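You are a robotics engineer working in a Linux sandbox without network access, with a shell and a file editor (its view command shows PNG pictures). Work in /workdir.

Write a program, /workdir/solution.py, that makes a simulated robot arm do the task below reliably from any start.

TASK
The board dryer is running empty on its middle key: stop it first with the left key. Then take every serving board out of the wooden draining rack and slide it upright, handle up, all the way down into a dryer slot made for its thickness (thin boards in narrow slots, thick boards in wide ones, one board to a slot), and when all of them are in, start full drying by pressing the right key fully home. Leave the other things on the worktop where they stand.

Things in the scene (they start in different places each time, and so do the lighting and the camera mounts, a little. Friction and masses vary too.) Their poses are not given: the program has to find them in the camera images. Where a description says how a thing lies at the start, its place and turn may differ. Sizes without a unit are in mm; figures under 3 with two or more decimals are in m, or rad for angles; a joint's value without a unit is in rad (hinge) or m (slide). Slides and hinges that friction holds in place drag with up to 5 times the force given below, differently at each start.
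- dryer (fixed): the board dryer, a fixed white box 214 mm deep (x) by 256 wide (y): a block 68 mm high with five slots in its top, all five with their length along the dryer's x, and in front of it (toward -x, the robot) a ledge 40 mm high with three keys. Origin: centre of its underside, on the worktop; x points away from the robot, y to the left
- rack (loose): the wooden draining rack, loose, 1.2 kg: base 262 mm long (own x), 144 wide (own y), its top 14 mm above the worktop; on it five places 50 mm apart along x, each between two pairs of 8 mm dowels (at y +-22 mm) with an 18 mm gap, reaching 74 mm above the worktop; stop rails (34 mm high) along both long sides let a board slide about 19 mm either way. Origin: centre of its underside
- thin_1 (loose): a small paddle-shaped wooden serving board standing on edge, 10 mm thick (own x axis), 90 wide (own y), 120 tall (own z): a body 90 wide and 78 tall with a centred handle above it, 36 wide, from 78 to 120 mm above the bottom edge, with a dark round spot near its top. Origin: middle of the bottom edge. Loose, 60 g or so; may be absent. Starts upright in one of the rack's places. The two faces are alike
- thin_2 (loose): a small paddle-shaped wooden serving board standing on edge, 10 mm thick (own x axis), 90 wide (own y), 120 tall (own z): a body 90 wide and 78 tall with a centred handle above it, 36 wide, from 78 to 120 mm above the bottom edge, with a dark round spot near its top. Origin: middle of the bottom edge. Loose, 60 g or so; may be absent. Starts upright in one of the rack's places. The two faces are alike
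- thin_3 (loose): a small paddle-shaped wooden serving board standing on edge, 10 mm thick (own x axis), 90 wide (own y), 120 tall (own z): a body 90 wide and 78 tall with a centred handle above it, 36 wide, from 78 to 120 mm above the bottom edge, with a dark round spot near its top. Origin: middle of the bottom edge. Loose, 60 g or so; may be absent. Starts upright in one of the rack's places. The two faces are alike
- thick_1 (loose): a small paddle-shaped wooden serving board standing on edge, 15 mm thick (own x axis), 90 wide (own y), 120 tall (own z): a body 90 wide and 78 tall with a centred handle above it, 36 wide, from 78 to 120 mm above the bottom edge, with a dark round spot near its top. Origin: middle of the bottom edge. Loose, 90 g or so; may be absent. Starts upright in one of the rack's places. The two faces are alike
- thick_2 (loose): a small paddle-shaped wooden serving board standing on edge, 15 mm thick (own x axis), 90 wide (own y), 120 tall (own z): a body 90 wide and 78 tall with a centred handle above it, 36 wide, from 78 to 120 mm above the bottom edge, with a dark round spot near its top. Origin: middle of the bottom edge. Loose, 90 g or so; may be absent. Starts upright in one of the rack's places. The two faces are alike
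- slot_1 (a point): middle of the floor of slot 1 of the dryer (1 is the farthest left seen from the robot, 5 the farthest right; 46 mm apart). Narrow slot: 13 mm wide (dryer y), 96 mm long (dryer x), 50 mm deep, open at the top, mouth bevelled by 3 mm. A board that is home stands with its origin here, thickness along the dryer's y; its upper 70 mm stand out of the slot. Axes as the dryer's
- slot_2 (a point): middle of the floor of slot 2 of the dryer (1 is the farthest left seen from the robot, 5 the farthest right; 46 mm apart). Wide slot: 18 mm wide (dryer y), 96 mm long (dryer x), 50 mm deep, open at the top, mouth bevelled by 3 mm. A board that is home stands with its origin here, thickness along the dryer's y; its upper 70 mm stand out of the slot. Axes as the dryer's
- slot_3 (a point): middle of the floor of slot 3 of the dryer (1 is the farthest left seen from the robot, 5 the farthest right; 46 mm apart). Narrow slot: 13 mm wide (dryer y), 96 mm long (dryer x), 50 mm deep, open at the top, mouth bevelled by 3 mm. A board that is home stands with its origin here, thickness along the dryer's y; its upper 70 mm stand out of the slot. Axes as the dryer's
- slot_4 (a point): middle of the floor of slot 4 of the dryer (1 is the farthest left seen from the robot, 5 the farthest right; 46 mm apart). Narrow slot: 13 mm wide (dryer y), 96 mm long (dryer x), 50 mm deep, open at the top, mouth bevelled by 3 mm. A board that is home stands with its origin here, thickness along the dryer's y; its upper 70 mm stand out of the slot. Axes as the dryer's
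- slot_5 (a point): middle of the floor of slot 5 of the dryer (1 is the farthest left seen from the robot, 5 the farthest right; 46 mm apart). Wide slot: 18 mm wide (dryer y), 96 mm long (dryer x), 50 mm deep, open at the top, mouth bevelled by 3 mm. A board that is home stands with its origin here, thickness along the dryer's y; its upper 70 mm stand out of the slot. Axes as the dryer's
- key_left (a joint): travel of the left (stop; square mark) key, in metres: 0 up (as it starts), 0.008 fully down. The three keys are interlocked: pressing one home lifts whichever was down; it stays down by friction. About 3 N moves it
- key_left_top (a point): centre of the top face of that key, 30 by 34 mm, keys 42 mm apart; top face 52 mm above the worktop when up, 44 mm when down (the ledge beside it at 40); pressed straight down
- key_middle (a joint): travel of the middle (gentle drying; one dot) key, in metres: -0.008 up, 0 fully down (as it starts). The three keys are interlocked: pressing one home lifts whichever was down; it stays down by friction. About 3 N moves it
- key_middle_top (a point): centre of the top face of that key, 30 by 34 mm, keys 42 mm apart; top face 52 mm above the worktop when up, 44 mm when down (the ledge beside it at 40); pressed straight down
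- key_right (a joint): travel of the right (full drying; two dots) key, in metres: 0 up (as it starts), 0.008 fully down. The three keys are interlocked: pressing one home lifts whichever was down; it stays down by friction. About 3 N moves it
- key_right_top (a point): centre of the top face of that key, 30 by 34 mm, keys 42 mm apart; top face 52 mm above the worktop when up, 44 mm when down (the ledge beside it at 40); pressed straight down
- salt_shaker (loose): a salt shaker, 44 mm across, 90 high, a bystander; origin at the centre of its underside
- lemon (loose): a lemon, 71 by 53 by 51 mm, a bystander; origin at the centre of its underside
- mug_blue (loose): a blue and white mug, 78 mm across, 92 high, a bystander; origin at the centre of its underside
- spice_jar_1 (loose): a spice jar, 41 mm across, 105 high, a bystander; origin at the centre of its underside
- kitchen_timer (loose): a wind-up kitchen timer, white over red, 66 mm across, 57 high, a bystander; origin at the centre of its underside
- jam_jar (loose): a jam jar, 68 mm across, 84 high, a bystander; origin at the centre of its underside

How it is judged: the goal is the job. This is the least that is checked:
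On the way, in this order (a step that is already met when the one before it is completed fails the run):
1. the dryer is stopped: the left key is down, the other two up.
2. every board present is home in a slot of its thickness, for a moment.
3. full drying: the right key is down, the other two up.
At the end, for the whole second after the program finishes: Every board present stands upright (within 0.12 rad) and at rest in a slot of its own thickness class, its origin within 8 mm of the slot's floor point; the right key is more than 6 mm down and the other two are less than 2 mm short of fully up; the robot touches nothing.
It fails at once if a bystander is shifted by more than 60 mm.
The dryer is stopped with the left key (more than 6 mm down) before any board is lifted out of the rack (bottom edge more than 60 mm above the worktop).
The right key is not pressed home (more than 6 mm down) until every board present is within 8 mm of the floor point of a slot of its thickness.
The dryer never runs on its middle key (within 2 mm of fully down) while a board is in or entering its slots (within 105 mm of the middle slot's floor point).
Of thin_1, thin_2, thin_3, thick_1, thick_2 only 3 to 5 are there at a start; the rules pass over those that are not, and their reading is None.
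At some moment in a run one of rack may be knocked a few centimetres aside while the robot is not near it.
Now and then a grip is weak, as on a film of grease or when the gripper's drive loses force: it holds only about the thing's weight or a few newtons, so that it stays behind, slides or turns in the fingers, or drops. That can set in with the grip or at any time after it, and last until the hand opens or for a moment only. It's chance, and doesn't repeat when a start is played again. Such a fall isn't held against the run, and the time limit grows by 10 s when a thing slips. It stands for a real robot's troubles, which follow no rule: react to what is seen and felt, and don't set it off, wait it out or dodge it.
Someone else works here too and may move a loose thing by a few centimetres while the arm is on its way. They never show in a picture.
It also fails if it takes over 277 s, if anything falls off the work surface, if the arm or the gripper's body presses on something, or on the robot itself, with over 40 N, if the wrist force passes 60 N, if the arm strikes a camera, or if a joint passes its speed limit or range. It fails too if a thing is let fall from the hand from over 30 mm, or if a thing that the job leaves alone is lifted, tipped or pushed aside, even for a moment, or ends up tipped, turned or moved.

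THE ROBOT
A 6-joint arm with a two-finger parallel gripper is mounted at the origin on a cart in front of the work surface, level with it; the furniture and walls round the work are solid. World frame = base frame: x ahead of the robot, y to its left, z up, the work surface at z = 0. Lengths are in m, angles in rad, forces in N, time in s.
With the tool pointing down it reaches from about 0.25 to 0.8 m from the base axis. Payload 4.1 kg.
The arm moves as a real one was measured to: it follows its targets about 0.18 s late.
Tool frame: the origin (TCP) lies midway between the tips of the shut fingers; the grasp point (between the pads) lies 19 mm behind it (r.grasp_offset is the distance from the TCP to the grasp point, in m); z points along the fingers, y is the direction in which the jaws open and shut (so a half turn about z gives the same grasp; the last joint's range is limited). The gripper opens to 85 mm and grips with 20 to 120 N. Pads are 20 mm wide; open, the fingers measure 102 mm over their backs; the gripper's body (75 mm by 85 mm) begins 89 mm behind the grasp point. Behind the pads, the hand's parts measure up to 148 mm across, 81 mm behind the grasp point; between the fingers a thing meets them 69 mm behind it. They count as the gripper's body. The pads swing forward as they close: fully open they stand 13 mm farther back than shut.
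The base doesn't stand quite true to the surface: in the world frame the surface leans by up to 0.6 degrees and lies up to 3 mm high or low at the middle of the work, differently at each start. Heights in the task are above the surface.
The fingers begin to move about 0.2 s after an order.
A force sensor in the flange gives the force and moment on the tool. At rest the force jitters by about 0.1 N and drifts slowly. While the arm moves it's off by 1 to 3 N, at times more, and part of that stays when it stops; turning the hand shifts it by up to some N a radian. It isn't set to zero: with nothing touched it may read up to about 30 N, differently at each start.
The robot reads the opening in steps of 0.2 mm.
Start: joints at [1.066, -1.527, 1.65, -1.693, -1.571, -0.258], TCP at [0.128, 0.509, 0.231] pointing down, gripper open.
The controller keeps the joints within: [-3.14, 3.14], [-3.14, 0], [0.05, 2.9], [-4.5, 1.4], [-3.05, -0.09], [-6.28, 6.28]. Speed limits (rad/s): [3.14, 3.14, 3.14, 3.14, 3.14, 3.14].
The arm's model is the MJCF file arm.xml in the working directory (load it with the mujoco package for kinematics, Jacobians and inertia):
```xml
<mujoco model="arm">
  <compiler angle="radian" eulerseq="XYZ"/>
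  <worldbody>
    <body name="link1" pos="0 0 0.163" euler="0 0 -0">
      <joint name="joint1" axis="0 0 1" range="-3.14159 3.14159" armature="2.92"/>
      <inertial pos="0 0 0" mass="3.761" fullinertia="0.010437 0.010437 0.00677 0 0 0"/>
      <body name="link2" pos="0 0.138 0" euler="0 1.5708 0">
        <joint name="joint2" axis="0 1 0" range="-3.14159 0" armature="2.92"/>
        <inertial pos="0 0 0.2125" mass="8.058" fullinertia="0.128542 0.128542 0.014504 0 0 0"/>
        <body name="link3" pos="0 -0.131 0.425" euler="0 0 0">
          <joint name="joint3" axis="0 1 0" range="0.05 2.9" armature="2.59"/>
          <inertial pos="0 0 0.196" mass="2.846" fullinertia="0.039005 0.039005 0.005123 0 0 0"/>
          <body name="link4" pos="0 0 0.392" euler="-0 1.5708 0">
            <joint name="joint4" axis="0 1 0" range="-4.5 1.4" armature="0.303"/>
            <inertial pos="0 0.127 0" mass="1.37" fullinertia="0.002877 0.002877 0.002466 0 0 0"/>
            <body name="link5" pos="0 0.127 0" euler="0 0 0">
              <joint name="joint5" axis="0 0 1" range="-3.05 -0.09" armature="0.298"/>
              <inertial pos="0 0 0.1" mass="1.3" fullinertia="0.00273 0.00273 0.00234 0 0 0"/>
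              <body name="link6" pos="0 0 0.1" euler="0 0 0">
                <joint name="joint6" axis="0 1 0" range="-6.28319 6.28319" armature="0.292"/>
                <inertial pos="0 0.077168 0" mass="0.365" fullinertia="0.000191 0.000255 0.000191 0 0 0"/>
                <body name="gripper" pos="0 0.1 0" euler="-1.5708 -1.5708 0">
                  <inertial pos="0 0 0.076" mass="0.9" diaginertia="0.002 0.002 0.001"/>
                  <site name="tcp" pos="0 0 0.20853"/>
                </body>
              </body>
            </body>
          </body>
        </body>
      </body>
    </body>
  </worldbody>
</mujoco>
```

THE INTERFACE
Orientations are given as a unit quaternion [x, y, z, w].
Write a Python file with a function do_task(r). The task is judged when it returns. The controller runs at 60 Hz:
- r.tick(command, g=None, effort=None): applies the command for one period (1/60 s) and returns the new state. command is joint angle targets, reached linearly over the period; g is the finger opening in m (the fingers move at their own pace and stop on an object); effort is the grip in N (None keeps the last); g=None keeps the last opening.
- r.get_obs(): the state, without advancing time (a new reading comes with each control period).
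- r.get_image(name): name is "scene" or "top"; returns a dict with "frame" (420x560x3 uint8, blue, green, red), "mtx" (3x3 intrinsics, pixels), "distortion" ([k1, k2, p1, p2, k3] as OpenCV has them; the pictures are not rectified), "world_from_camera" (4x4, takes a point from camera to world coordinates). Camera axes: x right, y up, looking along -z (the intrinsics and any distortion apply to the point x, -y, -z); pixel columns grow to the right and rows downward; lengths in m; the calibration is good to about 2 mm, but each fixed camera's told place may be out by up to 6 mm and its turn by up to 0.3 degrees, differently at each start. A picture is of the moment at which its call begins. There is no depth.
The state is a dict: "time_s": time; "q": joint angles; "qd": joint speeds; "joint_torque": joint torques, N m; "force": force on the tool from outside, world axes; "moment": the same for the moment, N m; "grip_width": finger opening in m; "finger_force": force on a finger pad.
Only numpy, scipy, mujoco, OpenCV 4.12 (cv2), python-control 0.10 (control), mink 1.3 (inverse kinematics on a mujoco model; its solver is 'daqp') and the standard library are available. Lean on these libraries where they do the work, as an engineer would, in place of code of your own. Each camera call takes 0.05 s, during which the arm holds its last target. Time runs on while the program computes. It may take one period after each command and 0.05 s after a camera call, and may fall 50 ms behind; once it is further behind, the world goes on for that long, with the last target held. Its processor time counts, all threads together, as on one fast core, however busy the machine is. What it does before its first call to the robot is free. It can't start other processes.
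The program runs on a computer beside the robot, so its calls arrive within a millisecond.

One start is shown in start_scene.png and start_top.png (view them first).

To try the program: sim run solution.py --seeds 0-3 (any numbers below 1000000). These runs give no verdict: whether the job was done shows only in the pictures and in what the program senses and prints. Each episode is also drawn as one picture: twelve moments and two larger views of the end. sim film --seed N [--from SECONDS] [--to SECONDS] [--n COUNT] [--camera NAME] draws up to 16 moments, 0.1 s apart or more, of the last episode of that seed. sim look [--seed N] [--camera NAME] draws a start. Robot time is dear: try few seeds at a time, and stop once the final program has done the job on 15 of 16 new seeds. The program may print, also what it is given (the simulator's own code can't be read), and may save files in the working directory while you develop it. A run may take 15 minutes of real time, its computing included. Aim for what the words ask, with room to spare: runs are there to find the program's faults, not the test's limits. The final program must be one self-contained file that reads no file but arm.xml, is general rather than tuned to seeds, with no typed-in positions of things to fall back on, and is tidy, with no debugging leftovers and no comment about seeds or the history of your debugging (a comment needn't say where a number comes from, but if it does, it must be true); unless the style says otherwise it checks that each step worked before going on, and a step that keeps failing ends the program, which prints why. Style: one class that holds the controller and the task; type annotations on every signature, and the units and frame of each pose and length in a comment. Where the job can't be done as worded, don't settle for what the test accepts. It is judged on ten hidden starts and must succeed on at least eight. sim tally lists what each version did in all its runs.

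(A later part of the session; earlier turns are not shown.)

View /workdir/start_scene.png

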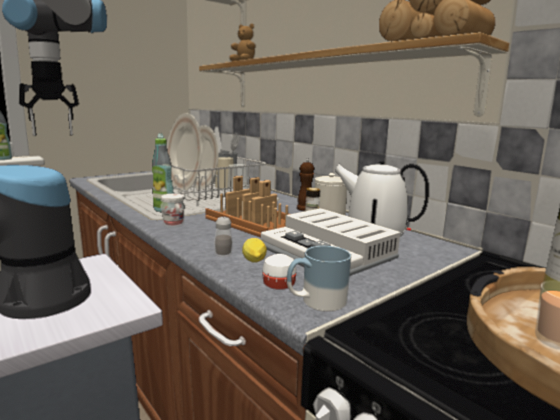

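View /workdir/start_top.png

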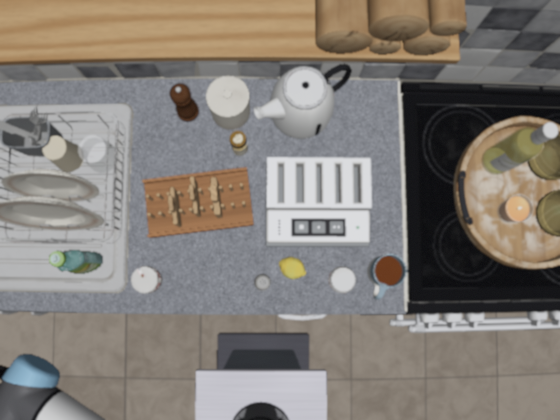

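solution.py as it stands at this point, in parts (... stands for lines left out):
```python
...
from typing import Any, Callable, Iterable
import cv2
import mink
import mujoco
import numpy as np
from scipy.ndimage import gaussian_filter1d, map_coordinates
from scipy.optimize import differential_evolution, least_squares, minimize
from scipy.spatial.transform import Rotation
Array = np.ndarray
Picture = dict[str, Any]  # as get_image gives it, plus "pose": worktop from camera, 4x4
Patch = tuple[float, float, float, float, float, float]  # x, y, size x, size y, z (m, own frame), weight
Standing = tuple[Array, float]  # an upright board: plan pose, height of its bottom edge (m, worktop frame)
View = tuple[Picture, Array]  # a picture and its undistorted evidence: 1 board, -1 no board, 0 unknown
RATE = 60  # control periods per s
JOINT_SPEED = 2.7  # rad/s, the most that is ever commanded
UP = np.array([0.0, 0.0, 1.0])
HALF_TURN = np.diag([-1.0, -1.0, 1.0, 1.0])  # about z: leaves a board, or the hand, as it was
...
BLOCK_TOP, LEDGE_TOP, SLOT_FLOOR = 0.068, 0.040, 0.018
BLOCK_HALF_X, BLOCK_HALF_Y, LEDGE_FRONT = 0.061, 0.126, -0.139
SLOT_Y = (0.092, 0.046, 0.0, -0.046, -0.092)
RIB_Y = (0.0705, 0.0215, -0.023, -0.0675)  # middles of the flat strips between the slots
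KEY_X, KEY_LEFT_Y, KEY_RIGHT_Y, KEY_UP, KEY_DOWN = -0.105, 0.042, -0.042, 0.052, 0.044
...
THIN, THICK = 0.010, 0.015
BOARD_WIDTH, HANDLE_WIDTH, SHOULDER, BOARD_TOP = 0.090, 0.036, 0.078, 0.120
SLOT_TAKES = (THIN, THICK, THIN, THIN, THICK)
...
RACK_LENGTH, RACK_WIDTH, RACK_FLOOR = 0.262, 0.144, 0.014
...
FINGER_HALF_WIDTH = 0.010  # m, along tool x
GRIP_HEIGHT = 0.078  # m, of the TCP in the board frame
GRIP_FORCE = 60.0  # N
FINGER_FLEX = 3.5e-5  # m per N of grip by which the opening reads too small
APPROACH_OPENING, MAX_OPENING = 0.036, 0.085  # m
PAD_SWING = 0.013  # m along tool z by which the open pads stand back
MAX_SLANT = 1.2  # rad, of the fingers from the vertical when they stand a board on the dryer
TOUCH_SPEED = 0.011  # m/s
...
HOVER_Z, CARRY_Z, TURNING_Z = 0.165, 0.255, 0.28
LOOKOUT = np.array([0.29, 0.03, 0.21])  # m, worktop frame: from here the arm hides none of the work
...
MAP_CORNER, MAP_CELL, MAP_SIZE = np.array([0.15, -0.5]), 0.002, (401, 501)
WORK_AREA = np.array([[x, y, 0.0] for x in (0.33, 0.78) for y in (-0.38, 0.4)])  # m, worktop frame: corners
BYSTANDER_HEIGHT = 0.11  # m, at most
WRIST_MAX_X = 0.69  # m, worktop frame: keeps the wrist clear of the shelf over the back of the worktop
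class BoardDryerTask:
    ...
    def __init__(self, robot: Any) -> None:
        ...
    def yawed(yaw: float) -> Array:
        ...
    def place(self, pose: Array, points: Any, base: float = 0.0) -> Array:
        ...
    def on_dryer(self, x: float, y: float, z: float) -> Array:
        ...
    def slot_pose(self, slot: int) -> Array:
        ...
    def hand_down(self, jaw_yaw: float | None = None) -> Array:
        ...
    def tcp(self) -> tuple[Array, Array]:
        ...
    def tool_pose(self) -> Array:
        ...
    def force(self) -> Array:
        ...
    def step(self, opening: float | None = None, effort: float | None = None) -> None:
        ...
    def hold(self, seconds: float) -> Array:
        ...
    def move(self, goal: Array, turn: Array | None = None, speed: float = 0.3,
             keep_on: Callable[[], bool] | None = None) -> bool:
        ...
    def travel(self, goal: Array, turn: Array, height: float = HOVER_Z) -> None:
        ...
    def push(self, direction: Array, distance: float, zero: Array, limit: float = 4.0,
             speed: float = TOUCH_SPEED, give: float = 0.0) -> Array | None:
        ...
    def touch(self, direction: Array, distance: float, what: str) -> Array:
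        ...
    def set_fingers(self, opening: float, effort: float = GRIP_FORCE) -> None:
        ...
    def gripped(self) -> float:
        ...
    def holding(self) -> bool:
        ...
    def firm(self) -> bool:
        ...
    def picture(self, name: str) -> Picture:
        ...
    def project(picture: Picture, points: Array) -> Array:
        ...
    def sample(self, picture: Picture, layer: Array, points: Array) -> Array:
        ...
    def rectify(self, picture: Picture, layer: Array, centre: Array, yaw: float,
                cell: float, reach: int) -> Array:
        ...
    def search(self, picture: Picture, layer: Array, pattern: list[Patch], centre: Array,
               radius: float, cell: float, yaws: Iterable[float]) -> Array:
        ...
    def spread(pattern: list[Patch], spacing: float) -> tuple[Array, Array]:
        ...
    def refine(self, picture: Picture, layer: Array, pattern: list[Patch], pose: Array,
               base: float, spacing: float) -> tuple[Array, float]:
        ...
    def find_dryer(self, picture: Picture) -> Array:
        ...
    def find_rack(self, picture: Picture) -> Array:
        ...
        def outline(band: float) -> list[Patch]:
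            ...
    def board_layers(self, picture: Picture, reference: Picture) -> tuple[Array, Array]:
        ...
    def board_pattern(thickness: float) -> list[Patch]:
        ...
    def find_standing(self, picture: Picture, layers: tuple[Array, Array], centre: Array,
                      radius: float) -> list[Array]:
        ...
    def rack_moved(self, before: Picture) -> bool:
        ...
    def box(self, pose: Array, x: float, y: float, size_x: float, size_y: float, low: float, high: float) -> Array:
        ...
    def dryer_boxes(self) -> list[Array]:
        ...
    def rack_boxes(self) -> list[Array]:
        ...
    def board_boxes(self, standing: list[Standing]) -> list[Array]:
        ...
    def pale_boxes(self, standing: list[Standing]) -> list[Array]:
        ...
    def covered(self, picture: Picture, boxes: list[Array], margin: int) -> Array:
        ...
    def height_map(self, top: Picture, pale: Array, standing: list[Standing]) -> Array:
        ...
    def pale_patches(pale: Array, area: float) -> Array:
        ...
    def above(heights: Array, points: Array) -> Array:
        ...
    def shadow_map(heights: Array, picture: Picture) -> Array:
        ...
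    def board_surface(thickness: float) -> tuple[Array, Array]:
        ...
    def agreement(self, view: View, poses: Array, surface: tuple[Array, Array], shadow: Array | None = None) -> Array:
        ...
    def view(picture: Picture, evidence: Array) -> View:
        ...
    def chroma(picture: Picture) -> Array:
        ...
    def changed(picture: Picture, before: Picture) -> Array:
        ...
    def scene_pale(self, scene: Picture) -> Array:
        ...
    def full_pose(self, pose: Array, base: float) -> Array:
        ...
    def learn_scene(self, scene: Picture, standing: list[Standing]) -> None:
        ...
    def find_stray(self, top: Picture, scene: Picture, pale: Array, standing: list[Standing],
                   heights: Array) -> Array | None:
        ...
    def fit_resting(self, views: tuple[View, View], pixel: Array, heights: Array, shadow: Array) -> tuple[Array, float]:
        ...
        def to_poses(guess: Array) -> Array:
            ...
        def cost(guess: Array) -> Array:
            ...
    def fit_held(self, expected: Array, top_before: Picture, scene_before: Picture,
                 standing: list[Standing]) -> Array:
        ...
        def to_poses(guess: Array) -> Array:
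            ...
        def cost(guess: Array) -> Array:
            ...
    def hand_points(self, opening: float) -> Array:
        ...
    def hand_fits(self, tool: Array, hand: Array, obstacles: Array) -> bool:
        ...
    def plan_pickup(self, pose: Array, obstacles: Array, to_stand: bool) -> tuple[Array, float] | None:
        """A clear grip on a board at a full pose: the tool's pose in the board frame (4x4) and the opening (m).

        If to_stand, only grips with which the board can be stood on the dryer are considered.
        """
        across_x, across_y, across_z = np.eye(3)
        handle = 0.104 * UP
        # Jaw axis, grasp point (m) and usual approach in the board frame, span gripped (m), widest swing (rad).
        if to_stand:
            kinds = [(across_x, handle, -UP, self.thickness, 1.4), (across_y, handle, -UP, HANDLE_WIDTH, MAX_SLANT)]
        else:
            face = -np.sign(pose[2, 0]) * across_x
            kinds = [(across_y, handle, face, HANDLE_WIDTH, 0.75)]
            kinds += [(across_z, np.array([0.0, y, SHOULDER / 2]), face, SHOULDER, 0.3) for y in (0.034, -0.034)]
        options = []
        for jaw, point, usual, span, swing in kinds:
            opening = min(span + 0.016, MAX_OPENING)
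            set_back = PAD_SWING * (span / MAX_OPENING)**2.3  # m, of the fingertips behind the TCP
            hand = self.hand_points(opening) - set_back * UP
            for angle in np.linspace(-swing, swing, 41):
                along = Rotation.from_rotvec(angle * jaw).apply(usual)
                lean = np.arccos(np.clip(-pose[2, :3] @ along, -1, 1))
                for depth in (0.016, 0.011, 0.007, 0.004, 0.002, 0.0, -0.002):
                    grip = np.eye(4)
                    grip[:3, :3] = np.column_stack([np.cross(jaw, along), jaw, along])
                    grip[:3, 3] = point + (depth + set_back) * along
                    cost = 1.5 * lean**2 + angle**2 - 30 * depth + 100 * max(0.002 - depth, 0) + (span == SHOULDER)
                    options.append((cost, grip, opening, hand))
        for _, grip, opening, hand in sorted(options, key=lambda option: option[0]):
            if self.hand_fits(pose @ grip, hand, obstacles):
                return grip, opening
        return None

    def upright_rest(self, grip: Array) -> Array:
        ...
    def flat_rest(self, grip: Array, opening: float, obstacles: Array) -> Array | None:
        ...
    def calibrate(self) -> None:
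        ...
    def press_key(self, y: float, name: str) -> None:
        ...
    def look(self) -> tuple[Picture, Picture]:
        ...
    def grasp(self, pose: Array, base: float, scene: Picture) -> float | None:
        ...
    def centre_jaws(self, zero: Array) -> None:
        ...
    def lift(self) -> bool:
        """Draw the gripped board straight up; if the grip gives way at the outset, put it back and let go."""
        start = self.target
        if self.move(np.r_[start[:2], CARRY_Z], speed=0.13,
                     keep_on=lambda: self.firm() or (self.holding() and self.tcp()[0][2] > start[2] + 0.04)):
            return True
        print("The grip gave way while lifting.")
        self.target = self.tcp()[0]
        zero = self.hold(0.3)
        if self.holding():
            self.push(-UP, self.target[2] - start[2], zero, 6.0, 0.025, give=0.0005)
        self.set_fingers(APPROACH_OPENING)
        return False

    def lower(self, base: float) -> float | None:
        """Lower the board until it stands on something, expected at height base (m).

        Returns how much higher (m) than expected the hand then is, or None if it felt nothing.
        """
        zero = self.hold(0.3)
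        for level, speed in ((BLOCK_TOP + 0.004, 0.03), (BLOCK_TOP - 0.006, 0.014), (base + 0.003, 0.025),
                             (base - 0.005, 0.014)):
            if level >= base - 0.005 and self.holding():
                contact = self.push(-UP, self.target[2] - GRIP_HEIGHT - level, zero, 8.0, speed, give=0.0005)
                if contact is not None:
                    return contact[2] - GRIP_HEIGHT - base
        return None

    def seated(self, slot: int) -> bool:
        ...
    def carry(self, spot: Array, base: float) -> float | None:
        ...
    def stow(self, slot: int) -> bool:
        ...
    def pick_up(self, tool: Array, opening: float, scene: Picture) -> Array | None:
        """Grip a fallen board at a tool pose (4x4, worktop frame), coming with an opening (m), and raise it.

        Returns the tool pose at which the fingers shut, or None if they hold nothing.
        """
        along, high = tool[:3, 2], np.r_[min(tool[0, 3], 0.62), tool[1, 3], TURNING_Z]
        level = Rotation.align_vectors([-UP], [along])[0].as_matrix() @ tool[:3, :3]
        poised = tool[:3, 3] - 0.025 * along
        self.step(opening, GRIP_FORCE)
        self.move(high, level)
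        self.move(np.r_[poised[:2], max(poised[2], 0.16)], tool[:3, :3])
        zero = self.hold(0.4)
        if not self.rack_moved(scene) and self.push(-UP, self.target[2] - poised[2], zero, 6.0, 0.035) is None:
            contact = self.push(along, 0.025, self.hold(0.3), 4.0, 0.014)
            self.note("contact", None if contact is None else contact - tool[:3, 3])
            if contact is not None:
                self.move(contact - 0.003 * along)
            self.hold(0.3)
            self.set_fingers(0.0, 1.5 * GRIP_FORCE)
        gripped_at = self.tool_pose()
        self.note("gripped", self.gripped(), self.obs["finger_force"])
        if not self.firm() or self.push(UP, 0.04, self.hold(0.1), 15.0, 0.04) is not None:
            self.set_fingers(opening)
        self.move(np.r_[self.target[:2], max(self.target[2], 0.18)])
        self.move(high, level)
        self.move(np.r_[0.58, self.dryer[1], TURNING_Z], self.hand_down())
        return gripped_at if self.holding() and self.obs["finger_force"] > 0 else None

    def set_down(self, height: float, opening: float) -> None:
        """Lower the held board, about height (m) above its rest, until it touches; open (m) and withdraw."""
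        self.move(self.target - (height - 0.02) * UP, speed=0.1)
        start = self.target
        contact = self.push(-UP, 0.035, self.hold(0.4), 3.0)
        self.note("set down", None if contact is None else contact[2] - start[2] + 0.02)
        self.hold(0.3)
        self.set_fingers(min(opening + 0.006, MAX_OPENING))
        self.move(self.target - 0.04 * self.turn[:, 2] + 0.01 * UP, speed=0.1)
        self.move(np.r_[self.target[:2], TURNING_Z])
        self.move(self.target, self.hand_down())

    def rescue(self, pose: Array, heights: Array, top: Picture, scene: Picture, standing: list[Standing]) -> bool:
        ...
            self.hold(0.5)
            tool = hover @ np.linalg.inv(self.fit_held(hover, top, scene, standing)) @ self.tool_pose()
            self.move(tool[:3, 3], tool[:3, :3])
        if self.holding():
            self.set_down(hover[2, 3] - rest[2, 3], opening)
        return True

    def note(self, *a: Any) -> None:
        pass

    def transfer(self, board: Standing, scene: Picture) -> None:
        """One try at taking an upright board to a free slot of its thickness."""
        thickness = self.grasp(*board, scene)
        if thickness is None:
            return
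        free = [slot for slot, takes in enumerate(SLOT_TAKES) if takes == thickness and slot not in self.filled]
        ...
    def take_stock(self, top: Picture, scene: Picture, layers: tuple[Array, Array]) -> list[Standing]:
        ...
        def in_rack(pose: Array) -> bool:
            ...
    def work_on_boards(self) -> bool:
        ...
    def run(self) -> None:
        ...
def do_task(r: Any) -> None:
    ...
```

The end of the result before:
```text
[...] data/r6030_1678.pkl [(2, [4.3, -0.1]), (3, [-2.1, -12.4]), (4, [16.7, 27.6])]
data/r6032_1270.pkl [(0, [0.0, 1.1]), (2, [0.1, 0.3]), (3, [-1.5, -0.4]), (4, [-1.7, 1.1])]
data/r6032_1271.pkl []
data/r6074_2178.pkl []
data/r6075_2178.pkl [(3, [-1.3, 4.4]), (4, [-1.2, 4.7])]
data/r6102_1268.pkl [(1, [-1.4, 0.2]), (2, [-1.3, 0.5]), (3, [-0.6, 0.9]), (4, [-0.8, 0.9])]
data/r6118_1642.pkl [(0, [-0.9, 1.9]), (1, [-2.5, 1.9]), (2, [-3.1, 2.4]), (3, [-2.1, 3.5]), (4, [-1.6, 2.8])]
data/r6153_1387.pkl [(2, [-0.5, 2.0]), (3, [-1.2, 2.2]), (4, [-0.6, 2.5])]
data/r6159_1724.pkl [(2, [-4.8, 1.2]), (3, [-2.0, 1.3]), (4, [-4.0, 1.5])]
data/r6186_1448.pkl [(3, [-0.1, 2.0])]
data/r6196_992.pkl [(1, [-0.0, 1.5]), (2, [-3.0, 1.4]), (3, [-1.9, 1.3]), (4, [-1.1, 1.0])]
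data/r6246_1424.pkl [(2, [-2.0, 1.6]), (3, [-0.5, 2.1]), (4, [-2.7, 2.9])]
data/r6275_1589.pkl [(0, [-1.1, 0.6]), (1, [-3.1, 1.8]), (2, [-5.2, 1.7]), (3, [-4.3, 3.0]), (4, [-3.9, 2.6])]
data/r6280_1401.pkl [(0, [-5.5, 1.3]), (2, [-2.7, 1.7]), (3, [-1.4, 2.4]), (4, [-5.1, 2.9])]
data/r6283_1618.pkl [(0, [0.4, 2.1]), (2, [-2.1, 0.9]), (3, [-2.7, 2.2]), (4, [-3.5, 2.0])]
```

```bash
cd /workdir; python - <<'E'
import re
s=open('solution.py').read()
def rep(a,b):
    global s
    assert s.count(a)==1,(s.count(a),a)
    s=s.replace(a,b)
rep('''            contact = self.push(along, 0.025, self.hold(0.3), 4.0, 0.014)''','''            zero = self.hold(0.3)
            contact = self.push(along, 0.025, zero, 4.0, 0.014)''')
rep("self.push(UP, 0.04, self.hold(0.1), 15.0, 0.04)","self.push(UP, 0.04, zero, 15.0, 0.04)")
rep("PAD_SWING * (span / MAX_OPENING)**2.3  # m, of the fingertips behind the TCP","PAD_SWING * ((span - 0.007) / MAX_OPENING)**2.3  # m, of the flexed fingertips behind the TCP")
rep('''        start = self.target
        contact = self.push(-UP, 0.035, self.hold(0.4), 3.0)''','''        self.push(-UP, 0.035, self.hold(0.4), 3.0)''')
rep('''    def note(self, *a: Any) -> None:
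        pass

''','')
s=re.sub(r' *self\.note\(.*\n','',s)
open('solution.py','w').write(s)
E
cat solution.py
```

```text
"""Stop the board dryer, move every serving board from the rack into it, start full drying.

Units: m, rad, N, s. Frames:
  world    the robot's base frame.
  worktop  the world frame, lifted and tilted so that z = 0 is the work surface (found by touch).
  dryer    origin on the worktop below the middle slot's centre, x along the slots, y to the left.
  rack     origin at the centre of its underside, x along its length.
  board    origin at the middle of its bottom edge, x through its thickness, z up the handle.
  tool     origin at the TCP, z along the fingers, y along the jaws' travel.
A "plan pose" is (x, y, yaw) in the worktop frame; a "full pose" is a 4x4 worktop-from-board transform.
"""
from typing import Any, Callable, Iterable

import cv2
import mink
import mujoco
import numpy as np
from scipy.ndimage import gaussian_filter1d, map_coordinates
from scipy.optimize import differential_evolution, least_squares, minimize
from scipy.spatial.transform import Rotation

Array = np.ndarray
Picture = dict[str, Any]  # as get_image gives it, plus "pose": worktop from camera, 4x4
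Patch = tuple[float, float, float, float, float, float]  # x, y, size x, size y, z (m, own frame), weight

Standing = tuple[Array, float]  # an upright board: plan pose, height of its bottom edge (m, worktop frame)
View = tuple[Picture, Array]  # a picture and its undistorted evidence: 1 board, -1 no board, 0 unknown

RATE = 60  # control periods per s
JOINT_SPEED = 2.7  # rad/s, the most that is ever commanded
UP = np.array([0.0, 0.0, 1.0])
HALF_TURN = np.diag([-1.0, -1.0, 1.0, 1.0])  # about z: leaves a board, or the hand, as it was

# Dryer (m, dryer frame).
BLOCK_TOP, LEDGE_TOP, SLOT_FLOOR = 0.068, 0.040, 0.018
BLOCK_HALF_X, BLOCK_HALF_Y, LEDGE_FRONT = 0.061, 0.126, -0.139
SLOT_Y = (0.092, 0.046, 0.0, -0.046, -0.092)
RIB_Y = (0.0705, 0.0215, -0.023, -0.0675)  # middles of the flat strips between the slots
KEY_X, KEY_LEFT_Y, KEY_RIGHT_Y, KEY_UP, KEY_DOWN = -0.105, 0.042, -0.042, 0.052, 0.044
# Boards (m, board frame) and the thickness that each slot takes.
THIN, THICK = 0.010, 0.015
BOARD_WIDTH, HANDLE_WIDTH, SHOULDER, BOARD_TOP = 0.090, 0.036, 0.078, 0.120
SLOT_TAKES = (THIN, THICK, THIN, THIN, THICK)
# Rack (m, rack frame).
RACK_LENGTH, RACK_WIDTH, RACK_FLOOR = 0.262, 0.144, 0.014
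# Hand.
FINGER_HALF_WIDTH = 0.010  # m, along tool x
GRIP_HEIGHT = 0.078  # m, of the TCP in the board frame
GRIP_FORCE = 60.0  # N
FINGER_FLEX = 3.5e-5  # m per N of grip by which the opening reads too small
APPROACH_OPENING, MAX_OPENING = 0.036, 0.085  # m
PAD_SWING = 0.013  # m along tool z by which the open pads stand back
MAX_SLANT = 1.2  # rad, of the fingers from the vertical when they stand a board on the dryer
TOUCH_SPEED = 0.011  # m/s
# TCP heights (m, worktop frame): hand empty, carrying a board, turning a board over.
HOVER_Z, CARRY_Z, TURNING_Z = 0.165, 0.255, 0.28
LOOKOUT = np.array([0.29, 0.03, 0.21])  # m, worktop frame: from here the arm hides none of the work
# Height maps cover the work in square cells: corner (m, worktop frame), cell (m), columns (x) and rows (y).
MAP_CORNER, MAP_CELL, MAP_SIZE = np.array([0.15, -0.5]), 0.002, (401, 501)
WORK_AREA = np.array([[x, y, 0.0] for x in (0.33, 0.78) for y in (-0.38, 0.4)])  # m, worktop frame: corners
BYSTANDER_HEIGHT = 0.11  # m, at most
WRIST_MAX_X = 0.69  # m, worktop frame: keeps the wrist clear of the shelf over the back of the worktop


class BoardDryerTask:
    """The arm's controller, the vision and the task."""

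    def __init__(self, robot: Any) -> None:
        self.model = mujoco.MjModel.from_xml_path("arm.xml")
        self.data = mujoco.MjData(self.model)
        self.ik = mink.Configuration(self.model)
        self.ik_task = mink.FrameTask("tcp", "site", position_cost=1.0, orientation_cost=0.3)
        self.ik_limits = [mink.ConfigurationLimit(self.model),
                          mink.VelocityLimit(self.model, {f"joint{i}": JOINT_SPEED for i in range(1, 7)})]
        self.robot = robot
        self.obs = robot.get_obs()
        self.ik.update(self.obs["q"])
        self.worktop = np.eye(4)  # world from worktop
        self.camera_shift = {"top": np.zeros(3), "scene": np.zeros(3)}  # m, worktop frame: corrections
        self.target, self.turn = self.tcp()  # commanded TCP position (m) and axes, worktop frame
        self.dryer = np.zeros(3)  # plan pose
        self.rack = np.zeros(3)  # plan pose
        self.filled: set[int] = set()  # slots that hold a board
        self.total = 0  # boards seen at the start
        self.doubted: Array | None = None  # plan pose at which the last grasp found no handle
        self.thickness = (THIN + THICK) / 2  # m, of the board gripped last
        self.white = np.ones(3, np.float32)  # tint of the light in the top picture
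        self.scene_wood = np.zeros(2)  # chroma of the boards in the scene picture
        self.first_top: Picture = {}  # the first look's pictures, with the boards blanked out
        self.first_scene: Picture = {}

    # ------------------------------------------------------------------ geometry

    @staticmethod
    def yawed(yaw: float) -> Array:
        """Rotation matrix of a turn about z by yaw (rad)."""
        c, s = np.cos(yaw), np.sin(yaw)
        return np.array([[c, -s, 0.0], [s, c, 0.0], [0.0, 0.0, 1.0]])

    def place(self, pose: Array, points: Any, base: float = 0.0) -> Array:
        """Points (m) of a thing at a plan pose, its origin at height base, in the worktop frame."""
        return np.asarray(points) @ self.yawed(pose[2]).T + [pose[0], pose[1], base]

    def on_dryer(self, x: float, y: float, z: float) -> Array:
        """A point of the dryer frame in the worktop frame (m)."""
        return self.place(self.dryer, [x, y, z])

    def slot_pose(self, slot: int) -> Array:
        """Plan pose of a board that is home in a slot."""
        return np.r_[self.on_dryer(0.0, SLOT_Y[slot], 0.0)[:2], self.dryer[2] + np.pi / 2]

    def hand_down(self, jaw_yaw: float | None = None) -> Array:
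        """Tool axes (worktop frame) pointing down, jaws along jaw_yaw (rad) or across the slots."""
        yaw = self.dryer[2] - np.pi / 2
        if jaw_yaw is not None:
            yaw += (jaw_yaw - yaw + np.pi / 2) % np.pi - np.pi / 2
        jaw = self.yawed(yaw)[:, 0]
        return np.column_stack([np.cross(jaw, -UP), jaw, -UP])

    # ------------------------------------------------------------------ controller

    def tcp(self) -> tuple[Array, Array]:
        """Measured TCP position (m) and tool axes, worktop frame."""
        self.data.qpos[:] = self.obs["q"]
        mujoco.mj_kinematics(self.model, self.data)
        site, axes = self.data.site("tcp"), self.worktop[:3, :3]
        return axes.T @ (site.xpos - self.worktop[:3, 3]), axes.T @ site.xmat.reshape(3, 3)

    def tool_pose(self) -> Array:
        """The commanded tool pose (4x4, worktop from tool)."""
        pose = np.eye(4)
        pose[:3, :3], pose[:3, 3] = self.turn, self.target
        return pose

    def force(self) -> Array:
        """Wrist force reading (N, worktop axes), with the sensor's offset still in it."""
        return self.worktop[:3, :3].T @ self.obs["force"]

    def step(self, opening: float | None = None, effort: float | None = None) -> None:
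        """Send the commanded pose, and an opening (m) and grip (N) if given, for one period."""
        self.ik_task.set_target(mink.SE3.from_matrix(self.worktop @ self.tool_pose()))
        for _ in range(2):
            speed = mink.solve_ik(self.ik, [self.ik_task], 0.5 / RATE, "daqp", 1e-6, limits=self.ik_limits)
            self.ik.integrate_inplace(speed, 0.5 / RATE)
        self.obs = self.robot.tick(self.ik.q, opening, effort)

    def hold(self, seconds: float) -> Array:
        """Stand still; returns the force reading (N, worktop axes) at the end of the wait."""
        readings = []
        for _ in range(round(seconds * RATE)):
            self.step()
            readings.append(self.force())
        return np.mean(readings[-6:], axis=0)

    def move(self, goal: Array, turn: Array | None = None, speed: float = 0.3,
             keep_on: Callable[[], bool] | None = None) -> bool:
        """Minimum-jerk line to a TCP position (m) and axes, worktop frame, at a mean speed (m/s).

        Returns False if it was broken off because keep_on no longer held.
        """
        start, start_turn = self.target, self.turn
        spin = Rotation.from_matrix((start_turn if turn is None else turn) @ start_turn.T).as_rotvec()
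        length = np.linalg.norm(goal - start)
        count = round(RATE * max(length / speed, np.sqrt(3.9 * length), 1.15 * np.linalg.norm(spin), 0.1))
        for u in np.arange(1, count + 1) / count:
            share = u**3 * (10 - 15 * u + 6 * u * u)
            self.target = start + share * (goal - start)
            self.turn = Rotation.from_rotvec(share * spin).as_matrix() @ start_turn
            self.step()
            if keep_on is not None and not keep_on():
                return False
        return True

    def travel(self, goal: Array, turn: Array, height: float = HOVER_Z) -> None:
        """Go up, across at no less than height (m), and down to a TCP pose (worktop frame)."""
        if self.target[2] < height - 1e-4:
            self.move(np.r_[self.target[:2], height])
            self.hold(0.1)
        self.move(np.r_[goal[:2], max(height, goal[2])], turn)
        if goal[2] < height:
            self.hold(0.15)
            self.move(goal)

    def push(self, direction: Array, distance: float, zero: Array, limit: float = 4.0,
             speed: float = TOUCH_SPEED, give: float = 0.0) -> Array | None:
        """Advance by distance (m) along direction (worktop frame) until opposed by limit (N).

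        zero is the force reading with nothing touched; give (m/s per N) lets the hand yield sideways.
        Returns the TCP position at the contact (m, worktop frame), or None if there was none.
        """
        count = max(1, round(distance / speed * RATE))
        for _ in range(count):
            load = self.force() - zero
            if -load @ direction > limit:
                contact = self.tcp()[0]
                self.target = contact - 0.0005 * direction
                self.hold(0.1)
                return contact
            side = load - (load @ direction) * direction
            side -= np.clip(side, -2.0, 2.0)
            self.target = self.target + direction * distance / count + give * np.clip(side, -10, 10) / RATE
            self.step()
        return None

    def touch(self, direction: Array, distance: float, what: str) -> Array:
        """TCP position (m, worktop frame) at which something is met within distance (m)."""
        contact = self.push(direction, distance, self.hold(0.45))
        if contact is None:
            raise RuntimeError(f"could not feel {what}")
        return contact

    def set_fingers(self, opening: float, effort: float = GRIP_FORCE) -> None:
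        """Order an opening (m) and grip (N), and wait until the fingers have stopped."""
        self.step(opening, effort)
        self.hold(0.3)
        for _ in range(15):
            before = self.obs["grip_width"]
            self.hold(0.1)
            if abs(self.obs["grip_width"] - before) < 0.0003:
                return

    def gripped(self) -> float:
        """Size (m) of what is between the fingers."""
        return self.obs["grip_width"] + FINGER_FLEX * self.obs["finger_force"]

    def holding(self) -> bool:
        """Whether a board still keeps the fingers apart."""
        return self.gripped() > THIN / 2

    def firm(self) -> bool:
        """Whether a board is held with a fair share of the ordered force."""
        return self.holding() and self.obs["finger_force"] > GRIP_FORCE / 4

    # ------------------------------------------------------------------ vision

    def picture(self, name: str) -> Picture:
        """A picture, with the camera's pose in the worktop frame."""
        picture = dict(self.robot.get_image(name))
        picture["frame"] = picture["frame"].astype(np.float32)
        picture["distortion"] = np.asarray(picture["distortion"], float)
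        picture["pose"] = np.linalg.inv(self.worktop) @ picture["world_from_camera"]
        picture["pose"][:3, 3] += self.camera_shift[name]
        if name == "top":
            picture["frame"] /= self.white
        return picture

    @staticmethod
    def project(picture: Picture, points: Array) -> Array:
        """Pixels (column, row) of points (m, worktop frame)."""
        seen = (points - picture["pose"][:3, 3]) @ picture["pose"][:3, :3] * [1, -1, -1]
        pixels, _ = cv2.projectPoints(seen.reshape(-1, 3), np.zeros(3), np.zeros(3),
                                      picture["mtx"], picture["distortion"])
        return pixels.reshape(*points.shape[:-1], 2)

    def sample(self, picture: Picture, layer: Array, points: Array) -> Array:
        """Values of a one-channel layer of the picture at points (m, worktop frame)."""
        pixels = self.project(picture, points)
        return map_coordinates(layer, [pixels[..., 1], pixels[..., 0]], order=1)

    def rectify(self, picture: Picture, layer: Array, centre: Array, yaw: float,
                cell: float, reach: int) -> Array:
        """The layer on a level grid round centre (m, worktop frame): reach cells (m) each way."""
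        axes = self.yawed(yaw)[:, :2] * cell
        corner = centre - reach * axes.sum(axis=1) - picture["pose"][:3, 3]
        to_camera = np.diag([1, -1, -1]) @ picture["pose"][:3, :3].T @ np.column_stack([axes, corner])
        maps = cv2.initUndistortRectifyMap(picture["mtx"], picture["distortion"], np.linalg.inv(to_camera),
                                           np.eye(3), (2 * reach + 1,) * 2, cv2.CV_32FC1)
        return cv2.remap(layer, *maps, cv2.INTER_LINEAR)

    def search(self, picture: Picture, layer: Array, pattern: list[Patch], centre: Array,
               radius: float, cell: float, yaws: Iterable[float]) -> Array:
        """Plan poses, best first, within radius (m) of centre (m, worktop frame; z is the height
        of the pattern's origin) at which the weighted means of the layer over the patches peak."""
        margin = int(max(max(abs(p[0]) + p[2] / 2, abs(p[1]) + p[3] / 2) for p in pattern) / cell) + 1
        ticks, reach = np.arange(-margin, margin + 1) * cell, int(radius / cell) + margin
        kernels: dict[float, Array] = {}
        for x, y, size_x, size_y, z, weight in pattern:
            cover = np.outer(np.clip((size_y / 2 - abs(ticks - y)) / cell + 0.5, 0, 1),
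                             np.clip((size_x / 2 - abs(ticks - x)) / cell + 0.5, 0, 1))
            kernels[z] = kernels.get(z, 0.0) + weight * cover / cover.sum()
        peaks = []
        for yaw in yaws:
            score = sum(cv2.filter2D(self.rectify(picture, layer, centre + z * UP, yaw, cell, reach), -1, kernel)
                        for z, kernel in kernels.items())
            rows, columns = np.nonzero((score == cv2.dilate(score, np.ones((9, 9)))) & (score > 0.1))
< truncated lines 286-782 >
... self.turn
        seen["pose"] = np.linalg.inv(self.worktop) @ seen["world_from_camera"]
        self.camera_shift["top"][:2] = (self.dryer - self.find_dryer(seen))[:2]
        seen["pose"][:3, 3] += self.camera_shift["top"]
        ribs = np.array([self.on_dryer(x, y, BLOCK_TOP) for x in (-0.03, 0.0, 0.03) for y in RIB_Y])
        white = np.array([np.median(self.sample(seen, channel, ribs)) for channel in cv2.split(seen["frame"])])
        self.white = (white / white.mean()).astype(np.float32)

    def press_key(self, y: float, name: str) -> None:
        """Press the key at y (m, dryer frame) down to its stop."""
        self.step(0.0, GRIP_FORCE)
        near = np.linalg.norm(self.target[:2] - self.dryer[:2]) < 0.1 and not self.filled
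        self.travel(self.on_dryer(KEY_X, y, KEY_UP + 0.004), self.hand_down(), 0.08 if near else HOVER_Z)
        for limit in (28.0, 40.0):
            zero = self.hold(0.45)
            contact = self.push(-UP, self.target[2] - KEY_DOWN + 0.0001, zero, limit, 0.006)
            if contact is None:
                self.hold(0.4)
            reached = self.tcp()[0][2] if contact is None else contact[2]
            self.move(self.on_dryer(KEY_X, y, KEY_UP + 0.004))
            if reached < KEY_DOWN + 0.0007:
                return
        raise RuntimeError(f"the {name} key does not go down")

    def look(self) -> tuple[Picture, Picture]:
        """Top and scene pictures from the lookout, taken while the rack is at rest; updates the rack's pose."""
        self.travel(LOOKOUT, self.hand_down(), LOOKOUT[2])
        self.hold(0.2)
        for _ in range(5):
            scene, top = self.picture("scene"), self.picture("top")
            self.rack = self.find_rack(top)
            if not self.rack_moved(scene):
                return top, scene
            self.hold(0.5)
        raise RuntimeError("the rack does not come to rest")

    def grasp(self, pose: Array, base: float, scene: Picture) -> float | None:
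        """Grip the handle of the board at a plan pose and height (m); returns its thickness (m) or None."""
        self.step(APPROACH_OPENING, GRIP_FORCE)
        self.travel(np.r_[pose[:2], base + BOARD_TOP + 0.006], self.hand_down(pose[2]), LOOKOUT[2])
        zero = self.hold(0.35)
        if self.rack_moved(scene):
            print("The rack was moved; looking again.")
            return None
        if (self.push(-UP, 0.014, zero, 5.0, 0.016) is None
                and self.push(-UP, self.target[2] - base - GRIP_HEIGHT, zero, 7.0, 0.04) is None):
            zero = self.hold(0.4)
            self.set_fingers(0.0)
            for thickness in (THIN, THICK):
                if abs(self.gripped() - thickness) < 0.002:
                    self.centre_jaws(zero)
                    self.thickness = thickness
                    return thickness
            self.set_fingers(APPROACH_OPENING)
        print("No handle where one was seen; looking again.")
        self.doubted = pose
        return None

    def centre_jaws(self, zero: Array) -> None:
        """Yield along the jaws until the gripped board no longer presses sideways."""
        jaw = self.turn[:, 1]
        for _ in range(RATE):
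            load = (self.force() - zero) @ jaw
            if abs(load) < 1.5:
                return
            self.target = self.target + jaw * 0.0005 * np.clip(load, -10, 10) / RATE
            self.step()

    def lift(self) -> bool:
        """Draw the gripped board straight up; if the grip gives way at the outset, put it back and let go."""
        start = self.target
        if self.move(np.r_[start[:2], CARRY_Z], speed=0.13,
                     keep_on=lambda: self.firm() or (self.holding() and self.tcp()[0][2] > start[2] + 0.04)):
            return True
        print("The grip gave way while lifting.")
        self.target = self.tcp()[0]
        zero = self.hold(0.3)
        if self.holding():
            self.push(-UP, self.target[2] - start[2], zero, 6.0, 0.025, give=0.0005)
        self.set_fingers(APPROACH_OPENING)
        return False

    def lower(self, base: float) -> float | None:
        """Lower the board until it stands on something, expected at height base (m).

        Returns how much higher (m) than expected the hand then is, or None if it felt nothing.
        """
        zero = self.hold(0.3)
        for level, speed in ((BLOCK_TOP + 0.004, 0.03), (BLOCK_TOP - 0.006, 0.014), (base + 0.003, 0.025),
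                             (base - 0.005, 0.014)):
            if level >= base - 0.005 and self.holding():
                contact = self.push(-UP, self.target[2] - GRIP_HEIGHT - level, zero, 8.0, speed, give=0.0005)
                if contact is not None:
                    return contact[2] - GRIP_HEIGHT - base
        return None

    def seated(self, slot: int) -> bool:
        """Feel with the shut fingers whether a handle's top is as high as that of a board home in the slot."""
        self.travel(self.on_dryer(0.0, SLOT_Y[slot], BLOCK_TOP + BOARD_TOP + 0.008), self.hand_down(), 0.2)
        self.set_fingers(0.0)
        contact = self.push(-UP, 0.065, self.hold(0.1), 5.0, 0.014)
        return contact is not None and abs(contact[2] - SLOT_FLOOR - BOARD_TOP) < 0.003

    def carry(self, spot: Array, base: float) -> float | None:
        """Carry the lifted board over a spot (m, worktop frame) of the dryer and lower it; returns as lower does."""
        if not self.move(np.r_[spot[:2], CARRY_Z], self.hand_down(), keep_on=self.holding):
            return None
        self.hold(0.1)
        # From here a board that has slid down to the fingertips still clears the dryer.
        self.move(np.r_[spot[:2], BLOCK_TOP + BOARD_TOP + 0.004])
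        return self.lower(base)

    def stow(self, slot: int) -> bool:
        """Take the lifted board to the floor of a slot and let go; returns whether it is home."""
        spot = self.slot_pose(slot)
        excess = self.carry(spot, SLOT_FLOOR)
        if excess is not None and excess > BOARD_TOP - GRIP_HEIGHT + 0.002:
            print("The board missed the slot's mouth; standing it on the dryer to grip it afresh.")
            self.move(np.r_[self.target[:2], CARRY_Z])
            self.carry(self.upright_rest(np.eye(4))[:3, 3], BLOCK_TOP)
            self.set_fingers(APPROACH_OPENING)
            return False
        self.set_fingers(self.thickness + 0.014)
        if excess is not None and abs(excess) < 0.002:
            return True
        print("The board slipped in the fingers on its way.")
        return np.linalg.norm(self.target[:2] - spot[:2]) < 0.01 and self.seated(slot)

    def pick_up(self, tool: Array, opening: float, scene: Picture) -> Array | None:
        """Grip a fallen board at a tool pose (4x4, worktop frame), coming with an opening (m), and raise it.

        Returns the tool pose at which the fingers shut, or None if they hold nothing.
        """
        along, high = tool[:3, 2], np.r_[min(tool[0, 3], 0.62), tool[1, 3], TURNING_Z]
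        level = Rotation.align_vectors([-UP], [along])[0].as_matrix() @ tool[:3, :3]
        poised = tool[:3, 3] - 0.025 * along
        self.step(opening, GRIP_FORCE)
        self.move(high, level)
        self.move(np.r_[poised[:2], max(poised[2], 0.16)], tool[:3, :3])
        zero = self.hold(0.4)
        if not self.rack_moved(scene) and self.push(-UP, self.target[2] - poised[2], zero, 6.0, 0.035) is None:
            zero = self.hold(0.3)
            contact = self.push(along, 0.025, zero, 4.0, 0.014)
            if contact is not None:
                self.move(contact - 0.003 * along)
            self.hold(0.3)
            self.set_fingers(0.0, 1.5 * GRIP_FORCE)
        gripped_at = self.tool_pose()
        if not self.firm() or self.push(UP, 0.04, zero, 15.0, 0.04) is not None:
            self.set_fingers(opening)
        self.move(np.r_[self.target[:2], max(self.target[2], 0.18)])
        self.move(high, level)
        self.move(np.r_[0.58, self.dryer[1], TURNING_Z], self.hand_down())
        return gripped_at if self.holding() and self.obs["finger_force"] > 0 else None

    def set_down(self, height: float, opening: float) -> None:
        """Lower the held board, about height (m) above its rest, until it touches; open (m) and withdraw."""
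        self.move(self.target - (height - 0.02) * UP, speed=0.1)
        self.push(-UP, 0.035, self.hold(0.4), 3.0)
        self.hold(0.3)
        self.set_fingers(min(opening + 0.006, MAX_OPENING))
        self.move(self.target - 0.04 * self.turn[:, 2] + 0.01 * UP, speed=0.1)
        self.move(np.r_[self.target[:2], TURNING_Z])
        self.move(self.target, self.hand_down())

    def rescue(self, pose: Array, heights: Array, top: Picture, scene: Picture, standing: list[Standing]) -> bool:
        """Stand the board at a full pose on the dryer, or first lay it where that can be done.

        Returns False if no way is found to try it.
        """
        obstacles = cv2.dilate(heights, np.ones((3, 3)))
        plan = self.plan_pickup(pose, obstacles, True)
        stand = plan is not None
        plan = plan or self.plan_pickup(pose, obstacles, False)
        rest = plan and (self.upright_rest(plan[0]) if stand else self.flat_rest(*plan, obstacles))
        if rest is None:
            print("A board lies where the hand cannot get at it.")
            return False
        print("Standing a board on the dryer." if stand else "Laying a board where it can be stood up.")
        grip, opening = plan
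        usual = self.hand_down()[:, 1] + [0.5, 0.0, 0.0]
        grip = max((grip, grip @ HALF_TURN), key=lambda g: (rest @ g)[:3, 1] @ usual)
        gripped_at = self.pick_up(pose @ grip, opening, scene)
        if gripped_at is None:
            return True
        hover = rest.copy()
        hover[2, 3] = 0.15 if stand else 0.2
        tool = hover @ np.linalg.inv(pose) @ gripped_at
        self.move(np.r_[tool[:2, 3], TURNING_Z], tool[:3, :3])
        self.move(tool[:3, 3])
        for _ in range(2 if stand else 0):
            self.hold(0.5)
            tool = hover @ np.linalg.inv(self.fit_held(hover, top, scene, standing)) @ self.tool_pose()
            self.move(tool[:3, 3], tool[:3, :3])
        if self.holding():
            self.set_down(hover[2, 3] - rest[2, 3], opening)
        return True

    def transfer(self, board: Standing, scene: Picture) -> None:
        """One try at taking an upright board to a free slot of its thickness."""
        thickness = self.grasp(*board, scene)
        if thickness is None:
            return
        free = [slot for slot, takes in enumerate(SLOT_TAKES) if takes == thickness and slot not in self.filled]
        if not free:
            self.set_fingers(APPROACH_OPENING)
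            raise RuntimeError("no free slot takes this board")
        if self.lift() and self.stow(free[-1]):
            self.filled.add(free[-1])

    def take_stock(self, top: Picture, scene: Picture, layers: tuple[Array, Array]) -> list[Standing]:
        """The boards that stand in the rack, and at the first look also beside it; checks those that are home."""
        def in_rack(pose: Array) -> bool:
            """Whether a plan pose lies on the rack's base."""
            return bool(np.all(abs(self.yawed(self.rack[2]).T @ (pose - self.rack))[:2] < [RACK_LENGTH / 2, RACK_WIDTH / 2]))

        standing = [(pose, RACK_FLOOR) for pose in self.find_standing(top, layers, np.r_[self.rack[:2], RACK_FLOOR], 0.14)
                    if in_rack(pose)]
        if not self.total:
            standing += [(pose, 0.0) for pose in self.find_standing(top, layers, np.r_[self.rack[:2], 0.0], 0.24)
                         if not in_rack(pose)]
            if not standing:
                raise RuntimeError("no board is to be seen")
            self.total = len(standing)
            self.learn_scene(scene, standing)
            self.first_top, self.first_scene = (
                dict(p, frame=p["frame"] * ~self.covered(p, self.board_boxes(standing), 1)[..., None]) for p in (top, scene))
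        handle = self.spread([(0.0, 0.0, 0.02, 0.03, SLOT_FLOOR + BOARD_TOP, 1.0)], 0.002)[0]
        self.filled = {slot for slot in self.filled
                       if self.sample(top, layers[1], self.place(self.slot_pose(slot), handle)).mean() > 0.15}
        doubted, self.doubted = self.doubted, None
        return [board for board in standing if doubted is None or np.linalg.norm((board[0] - doubted)[:2]) > 0.008]

    def work_on_boards(self) -> bool:
        """Look, and make one try at the next board, a fallen one first; returns whether all were home."""
        top, scene = self.look()
        layers = self.board_layers(top, top)
        standing = self.take_stock(top, scene, layers)
        board = min(standing, key=lambda b: np.linalg.norm(b[0][:2] - self.dryer[:2]), default=None)
        if board is None or len(standing) + len(self.filled) < self.total:
            heights = self.height_map(top, layers[1], standing)
            stray = self.find_stray(top, scene, layers[1], standing, heights)
            if stray is not None:
                footing = stray[:3, 3] + np.outer(np.linspace(-0.03, 0.03, 13), stray[:3, 1])
                base = float(np.median(footing[:, 2] - self.above(heights, footing[None])))
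                upright = stray[2, 2] > 0.99 and abs(stray[2, 3] - base) < 0.006
                found = self.find_standing(top, layers, np.r_[stray[:2, 3], base], 0.012) if upright else []
                if found:
                    board = (found[0], base)
                elif self.rescue(stray, heights, top, scene, standing):
                    return False
        if board is None:
            return len(self.filled) >= self.total
        if board[0][0] < WRIST_MAX_X:
            self.transfer(board, scene)
        else:  # too near the shelf for an upright hand
            others = [other for other in standing if other is not board]
            self.rescue(self.full_pose(*board), self.height_map(top, layers[1], others), top, scene, others)
        return False

    def run(self) -> None:
        """Do the whole job; raises RuntimeError if a step keeps failing."""
        self.calibrate()
        self.press_key(KEY_LEFT_Y, "left")
        tries = 0
        while True:
            home = len(self.filled)
            if self.work_on_boards():
                break
            tries = 0 if len(self.filled) > home else tries + 1
            if tries == 7:
                raise RuntimeError(f"{home} of {self.total} boards are home, and {tries} tries got no other in")
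        self.press_key(KEY_RIGHT_Y, "right")
        self.move(np.r_[self.target[:2], HOVER_Z])
        self.hold(0.4)
        print(f"Done: {len(self.filled)} boards are home and the right key is down.")


def do_task(r: Any) -> None:
    """Entry point."""
    try:
        BoardDryerTask(r).run()
    except RuntimeError as error:
        print(f"Stopped: {error}")
```

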